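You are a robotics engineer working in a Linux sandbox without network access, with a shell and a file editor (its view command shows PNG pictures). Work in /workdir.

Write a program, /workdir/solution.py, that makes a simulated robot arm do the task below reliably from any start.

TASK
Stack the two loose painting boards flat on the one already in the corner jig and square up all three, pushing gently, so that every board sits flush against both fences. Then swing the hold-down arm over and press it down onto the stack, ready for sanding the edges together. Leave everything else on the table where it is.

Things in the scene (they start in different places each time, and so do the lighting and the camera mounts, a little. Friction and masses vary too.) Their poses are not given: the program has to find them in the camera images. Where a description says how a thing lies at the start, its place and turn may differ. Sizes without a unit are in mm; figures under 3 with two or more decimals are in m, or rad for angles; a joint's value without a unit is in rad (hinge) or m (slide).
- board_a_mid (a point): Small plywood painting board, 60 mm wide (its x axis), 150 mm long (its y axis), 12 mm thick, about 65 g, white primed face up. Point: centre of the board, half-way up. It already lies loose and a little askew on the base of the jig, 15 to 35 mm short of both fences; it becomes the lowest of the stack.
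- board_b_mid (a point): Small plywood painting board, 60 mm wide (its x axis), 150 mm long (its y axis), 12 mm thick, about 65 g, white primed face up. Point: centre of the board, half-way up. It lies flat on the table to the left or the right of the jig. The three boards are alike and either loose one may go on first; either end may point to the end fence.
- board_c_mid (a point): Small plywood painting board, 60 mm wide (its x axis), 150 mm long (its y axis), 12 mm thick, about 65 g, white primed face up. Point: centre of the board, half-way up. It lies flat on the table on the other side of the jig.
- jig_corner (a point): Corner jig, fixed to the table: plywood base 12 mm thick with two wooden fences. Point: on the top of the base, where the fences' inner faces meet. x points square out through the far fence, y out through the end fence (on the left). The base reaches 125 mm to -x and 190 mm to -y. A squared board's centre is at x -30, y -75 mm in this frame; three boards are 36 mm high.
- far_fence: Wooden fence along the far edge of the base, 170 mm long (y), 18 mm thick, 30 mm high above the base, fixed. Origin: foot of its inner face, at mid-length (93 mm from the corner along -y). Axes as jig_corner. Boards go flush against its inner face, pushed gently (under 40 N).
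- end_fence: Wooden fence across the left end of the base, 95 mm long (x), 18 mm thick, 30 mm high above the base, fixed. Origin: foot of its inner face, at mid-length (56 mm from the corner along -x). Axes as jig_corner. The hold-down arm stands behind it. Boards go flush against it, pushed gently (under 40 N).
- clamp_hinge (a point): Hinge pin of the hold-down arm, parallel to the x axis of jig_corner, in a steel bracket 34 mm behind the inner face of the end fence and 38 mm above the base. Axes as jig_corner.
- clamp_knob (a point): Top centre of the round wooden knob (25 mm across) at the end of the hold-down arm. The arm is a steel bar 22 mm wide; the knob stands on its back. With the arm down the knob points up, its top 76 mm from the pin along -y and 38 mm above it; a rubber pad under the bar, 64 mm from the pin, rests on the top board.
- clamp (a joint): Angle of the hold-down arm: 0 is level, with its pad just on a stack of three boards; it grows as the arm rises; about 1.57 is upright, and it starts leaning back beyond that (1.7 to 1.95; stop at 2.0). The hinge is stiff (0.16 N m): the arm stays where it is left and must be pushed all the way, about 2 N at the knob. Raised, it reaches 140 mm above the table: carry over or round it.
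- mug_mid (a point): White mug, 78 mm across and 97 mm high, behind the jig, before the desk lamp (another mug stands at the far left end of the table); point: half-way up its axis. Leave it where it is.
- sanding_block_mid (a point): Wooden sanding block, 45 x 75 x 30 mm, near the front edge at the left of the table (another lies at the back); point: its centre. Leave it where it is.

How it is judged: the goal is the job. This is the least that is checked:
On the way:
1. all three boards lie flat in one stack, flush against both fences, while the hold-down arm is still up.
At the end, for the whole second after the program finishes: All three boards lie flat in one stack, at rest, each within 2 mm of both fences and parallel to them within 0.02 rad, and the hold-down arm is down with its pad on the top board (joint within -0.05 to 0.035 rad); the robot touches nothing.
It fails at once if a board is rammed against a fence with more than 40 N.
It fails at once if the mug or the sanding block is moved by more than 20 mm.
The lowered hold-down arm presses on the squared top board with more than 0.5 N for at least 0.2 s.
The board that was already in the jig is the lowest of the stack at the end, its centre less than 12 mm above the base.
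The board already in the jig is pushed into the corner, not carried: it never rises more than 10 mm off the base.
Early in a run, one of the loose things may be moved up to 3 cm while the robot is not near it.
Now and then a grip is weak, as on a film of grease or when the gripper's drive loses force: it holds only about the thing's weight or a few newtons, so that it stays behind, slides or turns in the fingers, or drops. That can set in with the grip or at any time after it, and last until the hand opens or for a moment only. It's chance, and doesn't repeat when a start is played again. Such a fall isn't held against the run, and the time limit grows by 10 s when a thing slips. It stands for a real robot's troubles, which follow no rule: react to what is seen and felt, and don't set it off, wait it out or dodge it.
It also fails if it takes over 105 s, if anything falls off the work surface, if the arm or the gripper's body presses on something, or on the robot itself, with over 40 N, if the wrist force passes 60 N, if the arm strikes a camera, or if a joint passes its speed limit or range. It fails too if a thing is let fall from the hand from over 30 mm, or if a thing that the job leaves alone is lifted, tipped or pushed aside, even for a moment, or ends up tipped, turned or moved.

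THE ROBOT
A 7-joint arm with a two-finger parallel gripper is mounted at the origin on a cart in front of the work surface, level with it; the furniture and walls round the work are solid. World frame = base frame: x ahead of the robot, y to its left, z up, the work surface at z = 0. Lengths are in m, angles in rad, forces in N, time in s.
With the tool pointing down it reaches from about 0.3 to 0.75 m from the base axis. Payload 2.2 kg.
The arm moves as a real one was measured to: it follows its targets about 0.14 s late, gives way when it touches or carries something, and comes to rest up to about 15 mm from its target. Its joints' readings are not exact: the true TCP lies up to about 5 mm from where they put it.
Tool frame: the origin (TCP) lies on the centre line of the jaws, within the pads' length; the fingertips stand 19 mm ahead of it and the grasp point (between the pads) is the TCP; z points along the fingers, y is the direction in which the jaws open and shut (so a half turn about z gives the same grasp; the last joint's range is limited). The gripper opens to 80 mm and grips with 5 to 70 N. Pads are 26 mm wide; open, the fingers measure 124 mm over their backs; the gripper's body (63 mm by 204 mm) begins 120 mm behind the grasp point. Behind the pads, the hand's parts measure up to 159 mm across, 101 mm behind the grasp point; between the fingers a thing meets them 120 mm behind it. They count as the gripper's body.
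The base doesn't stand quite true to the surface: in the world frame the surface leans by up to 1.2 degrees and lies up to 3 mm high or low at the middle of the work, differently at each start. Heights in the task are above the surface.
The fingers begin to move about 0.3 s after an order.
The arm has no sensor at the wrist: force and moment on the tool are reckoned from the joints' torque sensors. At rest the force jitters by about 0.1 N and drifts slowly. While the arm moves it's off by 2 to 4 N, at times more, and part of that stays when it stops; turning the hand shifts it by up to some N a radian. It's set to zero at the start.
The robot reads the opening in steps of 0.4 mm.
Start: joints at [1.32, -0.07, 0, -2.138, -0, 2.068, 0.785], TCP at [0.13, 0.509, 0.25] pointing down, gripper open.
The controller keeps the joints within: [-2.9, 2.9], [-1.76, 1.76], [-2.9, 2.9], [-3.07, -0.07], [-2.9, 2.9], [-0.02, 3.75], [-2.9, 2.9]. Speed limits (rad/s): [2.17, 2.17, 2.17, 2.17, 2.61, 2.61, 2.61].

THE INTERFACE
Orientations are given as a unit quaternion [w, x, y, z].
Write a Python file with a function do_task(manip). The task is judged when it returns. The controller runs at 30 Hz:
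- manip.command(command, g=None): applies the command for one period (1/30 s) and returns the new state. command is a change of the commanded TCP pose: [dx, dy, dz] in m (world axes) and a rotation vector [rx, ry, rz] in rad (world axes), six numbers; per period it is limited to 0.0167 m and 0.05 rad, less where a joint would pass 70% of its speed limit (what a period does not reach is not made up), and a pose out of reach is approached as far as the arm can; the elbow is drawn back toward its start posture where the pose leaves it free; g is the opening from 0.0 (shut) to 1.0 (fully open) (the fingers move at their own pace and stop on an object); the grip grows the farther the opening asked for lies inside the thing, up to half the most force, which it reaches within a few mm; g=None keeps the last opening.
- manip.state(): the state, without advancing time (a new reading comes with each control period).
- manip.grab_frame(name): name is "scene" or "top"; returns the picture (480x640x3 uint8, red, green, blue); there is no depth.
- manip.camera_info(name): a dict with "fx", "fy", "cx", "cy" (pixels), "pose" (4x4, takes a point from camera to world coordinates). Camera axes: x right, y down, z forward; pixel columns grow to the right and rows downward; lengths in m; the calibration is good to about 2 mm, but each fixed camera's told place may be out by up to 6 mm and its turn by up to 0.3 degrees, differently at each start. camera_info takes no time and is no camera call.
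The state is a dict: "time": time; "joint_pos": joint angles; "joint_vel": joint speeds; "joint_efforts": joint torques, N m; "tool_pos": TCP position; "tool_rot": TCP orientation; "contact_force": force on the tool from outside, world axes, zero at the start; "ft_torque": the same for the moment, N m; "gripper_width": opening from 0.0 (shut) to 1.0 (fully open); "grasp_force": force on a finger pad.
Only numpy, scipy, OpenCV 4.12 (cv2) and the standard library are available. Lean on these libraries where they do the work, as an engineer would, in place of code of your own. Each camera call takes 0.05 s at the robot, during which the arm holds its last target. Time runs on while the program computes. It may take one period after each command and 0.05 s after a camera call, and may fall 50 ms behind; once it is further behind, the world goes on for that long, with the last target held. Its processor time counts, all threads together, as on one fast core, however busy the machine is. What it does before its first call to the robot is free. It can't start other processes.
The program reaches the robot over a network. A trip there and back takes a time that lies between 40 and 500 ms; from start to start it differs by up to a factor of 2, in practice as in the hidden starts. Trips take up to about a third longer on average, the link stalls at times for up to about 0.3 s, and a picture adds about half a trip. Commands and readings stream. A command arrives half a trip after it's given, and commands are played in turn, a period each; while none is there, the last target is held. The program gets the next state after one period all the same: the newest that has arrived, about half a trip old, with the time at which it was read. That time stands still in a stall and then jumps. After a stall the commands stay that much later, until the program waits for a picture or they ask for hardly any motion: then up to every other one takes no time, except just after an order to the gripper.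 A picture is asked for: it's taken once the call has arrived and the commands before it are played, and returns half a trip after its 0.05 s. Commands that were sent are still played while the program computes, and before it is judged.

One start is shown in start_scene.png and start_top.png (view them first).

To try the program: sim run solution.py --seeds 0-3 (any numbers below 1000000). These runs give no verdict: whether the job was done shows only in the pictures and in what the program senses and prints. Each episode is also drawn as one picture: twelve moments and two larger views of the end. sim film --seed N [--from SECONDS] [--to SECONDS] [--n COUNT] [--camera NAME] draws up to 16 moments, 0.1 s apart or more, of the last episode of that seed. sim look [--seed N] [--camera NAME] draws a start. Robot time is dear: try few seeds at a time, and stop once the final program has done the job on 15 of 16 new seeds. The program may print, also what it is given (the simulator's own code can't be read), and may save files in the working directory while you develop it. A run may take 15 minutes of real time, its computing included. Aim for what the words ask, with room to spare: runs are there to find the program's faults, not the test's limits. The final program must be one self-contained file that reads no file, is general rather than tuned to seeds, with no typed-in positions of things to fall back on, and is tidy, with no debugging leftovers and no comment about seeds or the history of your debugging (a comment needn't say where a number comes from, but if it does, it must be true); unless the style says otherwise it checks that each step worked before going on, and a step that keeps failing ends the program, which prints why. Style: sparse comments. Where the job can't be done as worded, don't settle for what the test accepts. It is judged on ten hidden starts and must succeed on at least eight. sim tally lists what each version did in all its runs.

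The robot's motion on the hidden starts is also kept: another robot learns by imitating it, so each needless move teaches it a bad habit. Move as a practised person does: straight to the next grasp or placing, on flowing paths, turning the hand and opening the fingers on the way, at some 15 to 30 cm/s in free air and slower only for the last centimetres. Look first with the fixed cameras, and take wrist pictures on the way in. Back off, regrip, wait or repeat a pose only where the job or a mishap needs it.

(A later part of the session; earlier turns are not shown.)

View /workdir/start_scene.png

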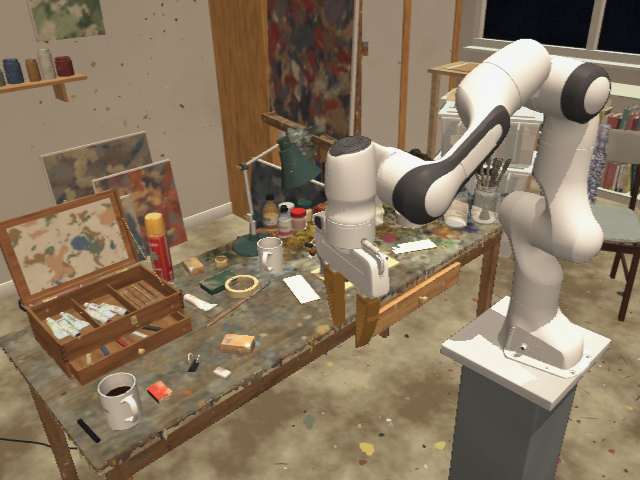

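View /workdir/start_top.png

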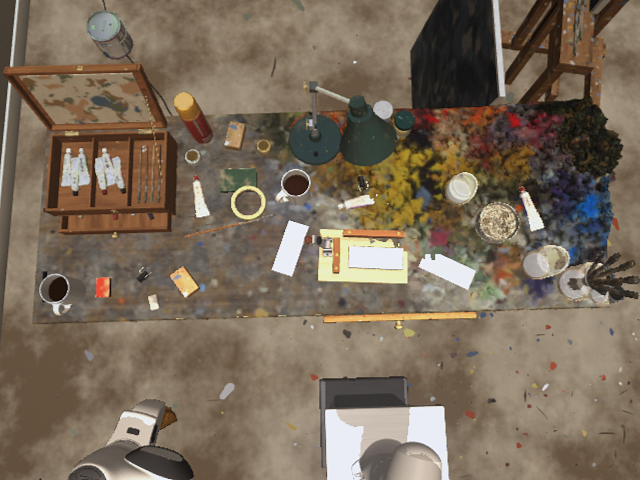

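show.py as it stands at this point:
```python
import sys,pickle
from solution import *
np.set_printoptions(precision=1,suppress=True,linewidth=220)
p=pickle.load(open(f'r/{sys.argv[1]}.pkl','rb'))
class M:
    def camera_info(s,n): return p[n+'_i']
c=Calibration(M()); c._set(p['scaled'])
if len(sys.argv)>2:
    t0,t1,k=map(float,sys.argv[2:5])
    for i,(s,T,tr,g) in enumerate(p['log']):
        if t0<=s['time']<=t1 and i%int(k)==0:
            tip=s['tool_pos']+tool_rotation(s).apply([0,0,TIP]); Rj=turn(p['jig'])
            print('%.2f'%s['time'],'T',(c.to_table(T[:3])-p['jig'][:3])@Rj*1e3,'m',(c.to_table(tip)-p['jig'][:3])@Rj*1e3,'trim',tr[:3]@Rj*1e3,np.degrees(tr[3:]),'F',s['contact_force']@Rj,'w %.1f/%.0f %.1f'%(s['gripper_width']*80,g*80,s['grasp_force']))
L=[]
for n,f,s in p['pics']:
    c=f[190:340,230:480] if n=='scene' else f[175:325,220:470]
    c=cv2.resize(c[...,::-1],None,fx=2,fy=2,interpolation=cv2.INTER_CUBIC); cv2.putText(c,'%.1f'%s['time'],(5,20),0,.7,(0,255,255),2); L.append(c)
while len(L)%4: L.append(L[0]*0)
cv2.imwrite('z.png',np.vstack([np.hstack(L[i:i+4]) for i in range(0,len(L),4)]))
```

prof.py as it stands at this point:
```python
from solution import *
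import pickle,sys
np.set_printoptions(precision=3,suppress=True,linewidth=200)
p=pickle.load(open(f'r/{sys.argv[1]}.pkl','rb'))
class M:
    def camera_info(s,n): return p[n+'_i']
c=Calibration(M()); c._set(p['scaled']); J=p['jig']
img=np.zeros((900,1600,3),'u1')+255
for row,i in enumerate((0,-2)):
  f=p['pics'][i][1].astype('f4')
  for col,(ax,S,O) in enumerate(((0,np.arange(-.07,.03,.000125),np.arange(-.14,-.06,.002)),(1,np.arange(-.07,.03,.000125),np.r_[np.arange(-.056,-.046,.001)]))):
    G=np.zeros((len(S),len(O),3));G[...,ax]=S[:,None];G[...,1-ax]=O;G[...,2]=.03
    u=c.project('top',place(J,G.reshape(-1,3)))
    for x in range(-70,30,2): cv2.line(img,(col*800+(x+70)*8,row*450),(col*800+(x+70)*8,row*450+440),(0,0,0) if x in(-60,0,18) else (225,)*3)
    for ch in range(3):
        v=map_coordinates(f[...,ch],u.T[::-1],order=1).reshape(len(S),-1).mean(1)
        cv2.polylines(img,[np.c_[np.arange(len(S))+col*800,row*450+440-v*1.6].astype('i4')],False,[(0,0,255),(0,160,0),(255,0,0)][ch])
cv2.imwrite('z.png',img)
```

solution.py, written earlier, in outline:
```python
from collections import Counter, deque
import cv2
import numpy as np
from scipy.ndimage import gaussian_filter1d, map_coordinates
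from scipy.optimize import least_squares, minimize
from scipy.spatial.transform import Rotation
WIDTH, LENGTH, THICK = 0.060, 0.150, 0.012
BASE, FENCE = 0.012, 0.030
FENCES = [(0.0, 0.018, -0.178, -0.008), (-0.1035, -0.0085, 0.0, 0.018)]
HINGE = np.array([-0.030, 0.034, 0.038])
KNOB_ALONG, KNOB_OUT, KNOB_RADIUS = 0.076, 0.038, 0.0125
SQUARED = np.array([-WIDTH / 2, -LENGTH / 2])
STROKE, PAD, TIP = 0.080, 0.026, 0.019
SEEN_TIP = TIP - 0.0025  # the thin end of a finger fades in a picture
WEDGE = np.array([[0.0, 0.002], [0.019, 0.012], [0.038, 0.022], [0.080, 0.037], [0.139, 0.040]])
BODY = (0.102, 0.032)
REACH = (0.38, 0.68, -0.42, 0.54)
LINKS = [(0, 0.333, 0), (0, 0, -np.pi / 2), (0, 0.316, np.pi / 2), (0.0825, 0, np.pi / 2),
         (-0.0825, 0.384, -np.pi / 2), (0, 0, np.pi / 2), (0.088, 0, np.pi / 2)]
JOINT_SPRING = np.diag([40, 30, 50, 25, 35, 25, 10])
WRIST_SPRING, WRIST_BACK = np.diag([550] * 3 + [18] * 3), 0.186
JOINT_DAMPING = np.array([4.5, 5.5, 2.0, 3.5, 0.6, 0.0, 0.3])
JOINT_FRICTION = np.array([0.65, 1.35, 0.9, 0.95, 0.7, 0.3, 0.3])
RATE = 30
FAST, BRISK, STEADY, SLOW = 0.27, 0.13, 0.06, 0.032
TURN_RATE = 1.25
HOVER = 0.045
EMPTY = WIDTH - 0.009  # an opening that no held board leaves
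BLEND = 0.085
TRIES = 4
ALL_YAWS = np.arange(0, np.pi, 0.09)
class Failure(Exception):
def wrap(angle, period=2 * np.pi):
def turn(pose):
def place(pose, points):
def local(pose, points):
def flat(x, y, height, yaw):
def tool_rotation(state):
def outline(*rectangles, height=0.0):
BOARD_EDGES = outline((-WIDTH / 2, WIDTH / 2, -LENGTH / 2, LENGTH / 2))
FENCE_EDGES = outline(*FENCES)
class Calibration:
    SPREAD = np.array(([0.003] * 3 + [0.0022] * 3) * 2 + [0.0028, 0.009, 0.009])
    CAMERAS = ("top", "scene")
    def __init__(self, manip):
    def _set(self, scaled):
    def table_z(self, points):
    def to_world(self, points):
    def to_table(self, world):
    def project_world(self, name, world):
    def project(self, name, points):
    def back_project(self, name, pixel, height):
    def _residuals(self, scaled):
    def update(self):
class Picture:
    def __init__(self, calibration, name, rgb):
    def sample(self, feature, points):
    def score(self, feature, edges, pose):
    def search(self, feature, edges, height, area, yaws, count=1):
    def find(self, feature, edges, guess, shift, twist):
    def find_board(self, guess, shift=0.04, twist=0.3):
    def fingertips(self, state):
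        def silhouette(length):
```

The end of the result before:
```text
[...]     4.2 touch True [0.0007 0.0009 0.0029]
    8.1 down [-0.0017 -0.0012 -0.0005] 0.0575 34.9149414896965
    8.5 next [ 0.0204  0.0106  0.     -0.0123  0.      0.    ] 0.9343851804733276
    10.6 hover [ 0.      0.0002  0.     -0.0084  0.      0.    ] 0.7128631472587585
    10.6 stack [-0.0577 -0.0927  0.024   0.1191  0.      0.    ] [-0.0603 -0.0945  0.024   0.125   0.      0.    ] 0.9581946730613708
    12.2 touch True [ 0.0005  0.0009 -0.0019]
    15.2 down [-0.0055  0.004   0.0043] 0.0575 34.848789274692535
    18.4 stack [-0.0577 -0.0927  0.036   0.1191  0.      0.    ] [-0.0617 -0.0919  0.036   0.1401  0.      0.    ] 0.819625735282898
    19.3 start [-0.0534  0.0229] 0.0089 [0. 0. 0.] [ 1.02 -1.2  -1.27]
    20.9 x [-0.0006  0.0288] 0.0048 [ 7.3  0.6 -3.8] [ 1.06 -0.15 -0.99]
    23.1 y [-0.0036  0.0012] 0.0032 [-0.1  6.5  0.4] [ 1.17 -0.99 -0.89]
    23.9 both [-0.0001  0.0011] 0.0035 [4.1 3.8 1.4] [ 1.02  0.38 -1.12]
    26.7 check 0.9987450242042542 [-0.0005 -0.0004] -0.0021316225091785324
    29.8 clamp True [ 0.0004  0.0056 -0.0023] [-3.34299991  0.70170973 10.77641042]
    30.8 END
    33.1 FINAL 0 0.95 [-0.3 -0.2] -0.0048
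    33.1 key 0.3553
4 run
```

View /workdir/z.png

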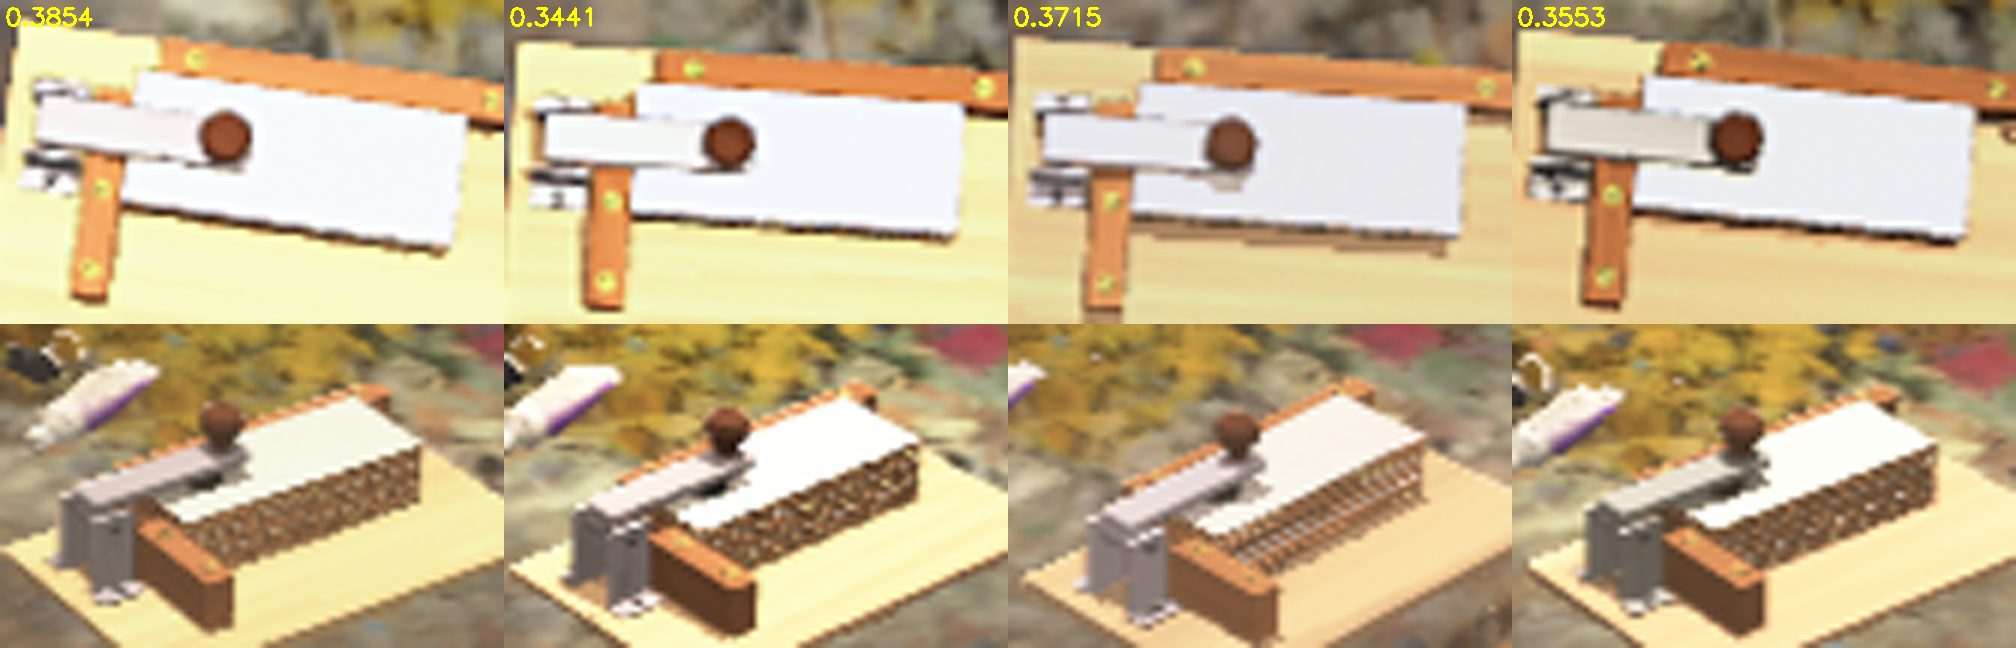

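```bash
cd /workdir; python3 show.py 0.3715 18.4 25 3; cat > prof.py <<'E'
from solution import *
import pickle,sys
img=np.zeros((900,2000,3),'u1')+255
for col,key in enumerate(sys.argv[1:]):
  p=pickle.load(open(f'r/{key}.pkl','rb'))
  class M:
    def camera_info(s,n): return p[n+'_i']
  c=Calibration(M()); c._set(p['scaled']); J=p['jig']
  for row,(n,f,s) in enumerate(p['pics'][-2:]):
    f=f.astype('f4'); S=np.arange(500)*.0001; O=np.arange(-.14,-.04,.001)
    G=np.zeros((len(S),len(O),3));G[...,1]=O
    if n=='top': G[...,0]=S[:,None]-.085;G[...,2]=.036
    else: G[...,0]=-.06;G[...,2]=S[:,None]-.007
    u=c.project(n,place(J,G.reshape(-1,3)))
    for x in range(0,500,20): cv2.line(img,(col*500+x,row*450),(col*500+x,row*450+440),(0,0,0) if x==0 else (225,)*3)
    for ch in range(3):
        v=map_coordinates(f[...,ch],u.T[::-1],order=1).reshape(len(S),-1).mean(1)
        cv2.polylines(img,[np.c_[np.arange(len(S))+col*500,row*450+440-v*1.6].astype('i4')],False,[(0,0,255),(0,160,0),(255,0,0)][ch])
cv2.imwrite('z.png',img)
E
python3 prof.py 0.3854 0.3441 0.3715 0.3553
```

View /workdir/z.png

```text
18.41 T [-109.8  -97.    13.3] m [-106.9  -98.1   44.8] trim [ 0.8  3.2 -4.6] [ 0.7 -0.4 -0.8] F [ 1.4 -1.5  2.6] w 80.1/80 0.0
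18.52 T [-109.9  -97.     7.8] m [-108.2  -98.3   31.8] trim [ 0.9  2.7 -3.6] [ 0.6 -0.4 -0.8] F [ 1.2 -2.6  1.9] w 80.1/80 0.0
18.61 T [-109.9  -97.     5.1] m [-109.6  -98.3   20.3] trim [ 1.5  2.4 -2.4] [ 0.4 -0.4 -0.8] F [ 0.1 -2.   0.5] w 80.1/80 0.0
18.71 T [-109.9  -97.     4.5] m [-110.8  -98.2   10.3] trim [ 0.9  2.3 -0.2] [ 0.3 -0.3 -0.8] F [ 2.1 -2.9  0.2] w 80.1/80 0.0
18.82 T [-109.8  -97.     4.5] m [-112.1  -98.     3.7] trim [0.2 2.3 1.9] [ 0.3 -0.2 -0.8] F [ 0.9 -3.2  0.3] w 80.1/80 0.0
18.92 T [-107.5  -97.     4.5] m [-112.1  -97.8    2.4] trim [ 2.9  1.7 -0.2] [ 0.1  0.3 -0.8] F [ 0.7 -3.6  2.6] w 80.1/80 0.9
19.01 T [-101.9  -97.     4.5] m [-111.8  -97.7    2.5] trim [ 4.5  0.9 -1.1] [ 0.   0.5 -0.8] F [-0.3 -3.7  1.9] w 80.1/80 0.8
19.11 T [-95.9 -97.    4.5] m [-110.8  -97.5    3.1] trim [ 4.9  0.6 -1.1] [-0.   0.6 -0.8] F [ 0.3 -2.9  0.4] w 80.1/80 0.2
19.21 T [-89.9 -97.    4.5] m [-107.6  -96.9    4.8] trim [ 5.   0.6 -1. ] [-0.   0.6 -0.8] F [ 0.7 -2.1  0.1] w 80.1/80 0.0
19.32 T [-83.9 -97.    4.5] m [-101.5  -96.3    6.5] trim [ 5.1  0.6 -1.1] [-0.   0.6 -0.8] F [ 0.9 -2.   0.5] w 80.1/80 0.0
19.41 T [-77.9 -97.    4.5] m [-95.7 -96.    7.2] trim [ 5.2  0.6 -1.4] [-0.   0.6 -0.8] F [ 0.2 -2.6  0.9] w 80.1/80 0.0
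19.50 T [-72.7 -97.    4.5] m [-90.4 -96.    7. ] trim [ 4.9  0.8 -1.5] [-0.   0.5 -0.8] F [-1.3 -2.5  0.7] w 80.1/80 0.6
19.62 T [-69.2 -97.    4.5] m [-84.9 -95.9   6.2] trim [ 4.2  1.3 -1.4] [ 0.1  0.5 -0.8] F [-1.2 -3.1  1.3] w 80.1/80 0.8
19.70 T [-66.  -97.    4.5] m [-80.8 -95.8   5.8] trim [ 4.   1.4 -1.5] [ 0.1  0.4 -0.8] F [-1.2 -3.2  1.7] w 80.1/80 0.8
19.81 T [-62.8 -97.    4.5] m [-75.8 -95.6   5.4] trim [ 4.   1.5 -1.6] [ 0.1  0.4 -0.8] F [-1.5 -2.5  2.1] w 80.1/80 0.8
19.91 T [-59.6 -97.    4.5] m [-72.7 -95.5   5. ] trim [ 4.   1.5 -1.7] [ 0.1  0.4 -0.8] F [-3.7 -2.4  4.5] w 80.1/80 2.5
20.01 T [-56.4 -97.    4.5] m [-72.8 -95.5   4.5] trim [ 4.   1.5 -1.8] [ 0.1  0.4 -0.8] F [-4.6 -2.5  4.3] w 80.1/80 2.3
20.12 T [-54.3 -97.    4.5] m [-72.8 -95.5   4.7] trim [1.7 1.8 0.2] [ 0.2  0.1 -0.8] F [-5.5 -2.4  3.7] w 80.1/80 2.8
20.15 T [-56.2 -97.    4.5] m [-72.7 -95.5   4.7] trim [-3.9  2.4  5.2] [ 0.3 -0.6 -0.9] F [-6.  -1.9  4.5] w 80.1/80 3.1
20.15 T [-64.9 -97.    4.5] m [-72.7 -95.5   4.7] trim [-8.   3.7  8.3] [ 0.6 -1.  -0.9] F [-6.  -1.9  4.5] w 80.1/80 3.1
20.42 T [-76.3 -98.3   4.5] m [-72.7 -95.6   4.8] trim [-9.4  2.3  9.3] [ 0.7 -1.1 -0.7] F [-7.1 -2.7  4.6] w 80.1/80 3.5
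20.52 T [ -81.4 -106.3    4.5] m [-72.7 -95.6   4.8] trim [-7.1  0.   7.8] [ 0.7 -1.  -0.6] F [-7.2 -2.9  4.6] w 80.1/80 3.5
20.62 T [ -81.8 -118.9    4.5] m [-73.  -95.6   4.6] trim [-5.5 -0.7  6.2] [ 0.7 -0.6 -0.6] F [-4.2 -3.2  4.3] w 80.1/80 2.3
20.71 T [ -81.8 -131.9    4.5] m [-73.5 -95.7   4.6] trim [-5.  -0.9  5.7] [ 0.7 -0.5 -0.6] F [ 0.6 -1.7  0.7] w 80.1/80 0.3
20.81 T [ -81.6 -144.6    4.5] m [-76.9 -96.8   4.4] trim [-4.3 -1.   4.9] [ 0.7 -0.4 -0.6] F [ 1.7 -1.1 -0.2] w 80.1/80 0.0
20.90 T [ -79.4 -153.3    4.5] m [ -81.6 -101.3    4. ] trim [ 1.9  0.8 -0.1] [ 0.8  0.2 -0.3] F [ 0.6 -1.5 -0.1] w 80.1/80 0.0
21.01 T [ -73.4 -154.5    4.5] m [ -84.1 -112.1    3.9] trim [ 4.9  1.9 -2.5] [0.7 0.4 0.1] F [ 0.6 -1.7  0.6] w 80.1/80 0.0
21.12 T [ -66.4 -153.5    4.5] m [ -83.9 -127.     4. ] trim [ 5.8  1.9 -3.2] [0.7 0.5 0.3] F [ 1.8 -2.5 -0.1] w 80.1/80 0.0
21.20 T [ -60.9 -151.2    4.5] m [ -84.  -139.1    4.1] trim [ 5.2  1.9 -2.8] [0.5 0.5 0.2] F [-0.1 -2.4 -0.7] w 80.1/80 0.0
21.29 T [ -58.6 -146.2    4.5] m [ -83.  -149.3    4.7] trim [ 3.8  3.5 -1.7] [ 0.2  0.4 -0.4] F [ 0.3 -2.7  0.2] w 80.1/80 0.0
21.41 T [ -57.4 -140.3    4.5] m [ -77.6 -155.     5.6] trim [ 3.1  4.1 -0.7] [-0.   0.2 -1. ] F [-0.7 -3.4  1.2] w 80.1/80 0.0
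21.51 T [ -56.9 -134.4    4.5] m [ -70.2 -154.2    5.8] trim [0.4 4.4 1.5] [-0.1 -0.1 -1.1] F [-0.1 -2.2  1. ] w 80.1/80 0.0
21.61 T [ -56.8 -128.4    4.5] m [ -63.2 -150.5    5.2] trim [-2.4  4.5  3.4] [-0.2 -0.4 -1.1] F [ 1.6 -2.8  0.3] w 80.1/80 0.0
21.71 T [ -56.8 -122.5    4.5] m [ -58.9 -144.4    4.2] trim [-3.   4.4  3.7] [-0.2 -0.4 -1.1] F [ 0.3 -3.   0.8] w 80.1/80 0.1
21.80 T [ -56.8 -117.4    4.5] m [ -58.2 -138.9    3.6] trim [-2.5  4.3  3.4] [-0.1 -0.4 -1.1] F [-0.2 -3.8 -0.3] w 80.1/80 0.6
21.91 T [ -56.8 -113.9    4.5] m [ -58.1 -134.5    3.6] trim [-1.9  4.3  3.1] [-0.1 -0.3 -1.2] F [-0.5 -4.   1. ] w 80.1/80 1.0
22.02 T [ -56.8 -110.6    4.5] m [ -58.1 -130.5    3.5] trim [-1.6  4.3  3. ] [-0.1 -0.3 -1.2] F [-0.1 -4.5  0.9] w 80.1/80 1.0
22.11 T [ -56.8 -107.4    4.5] m [ -58.  -126.     3.5] trim [-1.4  4.2  3. ] [-0.  -0.3 -1.2] F [-1.5 -3.7  1.2] w 80.1/80 1.1
22.21 T [ -56.8 -104.2    4.5] m [ -58.1 -120.5    3.5] trim [-1.1  4.2  3. ] [-0.  -0.3 -1.2] F [-0.8 -4.2  1.6] w 80.1/80 1.0
22.30 T [ -56.8 -101.     4.5] m [ -58.1 -118.5    3.5] trim [-0.8  4.2  3.1] [-0.  -0.2 -1.2] F [-0.6 -8.4  1. ] w 80.1/80 3.1
22.41 T [-56.8 -97.8   4.5] m [ -58.1 -118.6    3.5] trim [-0.8  4.2  3.2] [-0.  -0.2 -1.2] F [-0.5 -8.3  0.8] w 80.1/80 3.0
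22.51 T [-56.8 -94.6   4.5] m [ -58.1 -118.3    3.5] trim [-0.7  4.2  3.4] [-0.  -0.2 -1.2] F [-0.4 -9.8  0.2] w 80.1/80 3.7
22.61 T [-56.6 -94.9   4.5] m [ -58.2 -118.1    3.5] trim [0.5 2.2 2.6] [ 0.2 -0.1 -0.8] F [  0.  -11.2  -0.5] w 80.1/80 4.5
22.71 T [-54.7 -97.1   4.5] m [ -58.2 -117.9    3.5] trim [3.  0.5 0.2] [ 0.4  0.2 -0.5] F [  0.5 -12.3  -1.1] w 80.1/80 5.3
22.81 T [ -51.6 -100.7    4.5] m [ -58.2 -117.8    3.5] trim [ 3.8  0.  -0.6] [ 0.5  0.3 -0.5] F [  0.7 -13.6  -1.1] w 80.1/80 6.0
22.91 T [ -48.5 -104.4    4.5] m [ -58.2 -117.8    3.5] trim [ 4.  -0.1 -0.8] [ 0.5  0.4 -0.5] F [  0.6 -13.   -1.1] w 80.1/80 5.7
23.00 T [ -45.4 -108.1    4.5] m [ -58.1 -117.9    3.5] trim [ 4.1 -0.1 -0.8] [ 0.5  0.4 -0.5] F [  0.  -11.8  -1.1] w 80.1/80 5.2
23.11 T [ -42.7 -111.3    4.5] m [ -57.8 -118.2    3.7] trim [ 3.9 -0.  -0.7] [ 0.5  0.4 -0.5] F [ -1.  -10.1  -1.1] w 80.1/80 4.4
23.22 T [ -41.8 -112.3    4.5] m [ -57.6 -118.3    3.5] trim [2.5 0.9 0.8] [ 0.4  0.1 -0.5] F [-2.7 -8.6  1.6] w 80.1/80 3.8
23.31 T [ -41.8 -112.3    4.5] m [ -57.5 -118.6    3.6] trim [-0.1  1.9  3. ] [ 0.3 -0.1 -0.8] F [-4.2 -7.7  1.3] w 80.1/80 3.3
23.41 T [ -41.8 -112.3    4.5] m [ -57.2 -118.8    3.6] trim [-0.8  2.1  3.5] [ 0.3 -0.2 -0.8] F [-5.  -5.7  2.1] w 80.1/80 3.2
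23.50 T [ -42.  -112.4    4.5] m [ -56.9 -118.9    3.5] trim [-2.2  1.9  4.6] [ 0.3 -0.4 -0.8] F [-6.1 -5.4  2.5] w 80.1/80 3.7
23.62 T [ -47.6 -116.4    4.5] m [ -56.9 -118.9    3.5] trim [-6.5  0.6  8.1] [ 0.5 -0.8 -0.6] F [-5.8 -5.6  2.5] w 80.1/80 3.8
23.72 T [ -58.2 -123.7    4.5] m [ -56.9 -118.9    3.5] trim [-9.   0.1  9.8] [ 0.6 -1.  -0.6] F [-5.9 -5.7  2.6] w 80.1/80 3.8
23.81 T [ -67.8 -130.3    4.5] m [ -56.9 -118.9    3.5] trim [-9.   0.   9.9] [ 0.6 -1.  -0.6] F [-5.9 -5.7  2.5] w 80.1/80 3.8
23.91 T [ -70.1 -131.9    4.5] m [ -57.1 -119.     3.4] trim [-5.5  1.   7.2] [ 0.4 -0.7 -0.6] F [-4.4 -5.2  2.3] w 80.1/80 3.1
24.01 T [ -70.1 -131.9    4.9] m [ -57.5 -119.8    3.5] trim [-3.4  1.9  6.5] [ 0.3 -0.4 -0.7] F [ 0.5 -2.2  0.4] w 80.1/80 0.7
24.12 T [ -70.1 -131.9    8.4] m [ -60.4 -122.3    3.9] trim [-4.7  1.9  8.9] [ 0.2 -0.3 -0.7] F [ 2.  -1.3  0.2] w 80.1/80 0.0
24.21 T [ -70.1 -131.9   17.5] m [ -66.3 -126.2    4.4] trim [-6.2  1.1 11.2] [-0.1 -0.4 -0.6] F [ 0.4 -1.2  0.6] w 80.1/80 0.0
24.30 T [ -70.  -131.5   30.2] m [ -70.5 -128.7    4.7] trim [-6.7  1.1 12.8] [-0.2 -0.5 -0.3] F [ 1.9 -2.  -0.6] w 80.1/80 0.0
24.42 T [ -69.3 -127.1   44.9] m [ -70.7 -128.9    5.2] trim [-4.7  2.6 13.8] [-0.1 -0.5  0.5] F [ 2.5 -2.2 -0.5] w 80.1/12 0.0
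24.51 T [ -67.4 -114.9   62.5] m [ -70.  -128.9    7.2] trim [-3.9  3.6 14.6] [-0.  -0.5  0.9] F [ 1.9 -1.8 -1.6] w 80.1/12 0.0
24.59 T [-64.8 -97.7  82. ] m [ -70.1 -128.7   12.1] trim [-3.7  4.1 15.1] [-0.  -0.5  1.1] F [ 1.5 -2.3 -2.5] w 80.1/12 0.0
24.71 T [-62.  -79.6 101.9] m [ -70.8 -128.2   25.4] trim [-3.6  4.2 15.1] [-0.  -0.5  1.1] F [-0.3 -2.5 -0.8] w 80.1/12 0.0
24.81 T [-59.2 -61.6 121.7] m [ -70.9 -125.5   41.3] trim [-3.4  4.2 14.8] [-0.1 -0.5  1.1] F [-0.1 -3.5 -0.6] w 80.1/12 0.0
24.92 T [-56.3 -43.  140.5] m [ -69.4 -115.5   62.1] trim [-2.9  4.2 13.9] [-0.1 -0.5  1.2] F [ 0.6 -2.7 -0.8] w 79.7/12 0.0
25.00 T [-53.  -21.9 153.3] m [ -67.4 -102.1   79.8] trim [-1.4  5.6 11.5] [ 0.2 -0.4  1.1] F [-0.2 -2.7 -0.9] w 73.8/12 0.0
```

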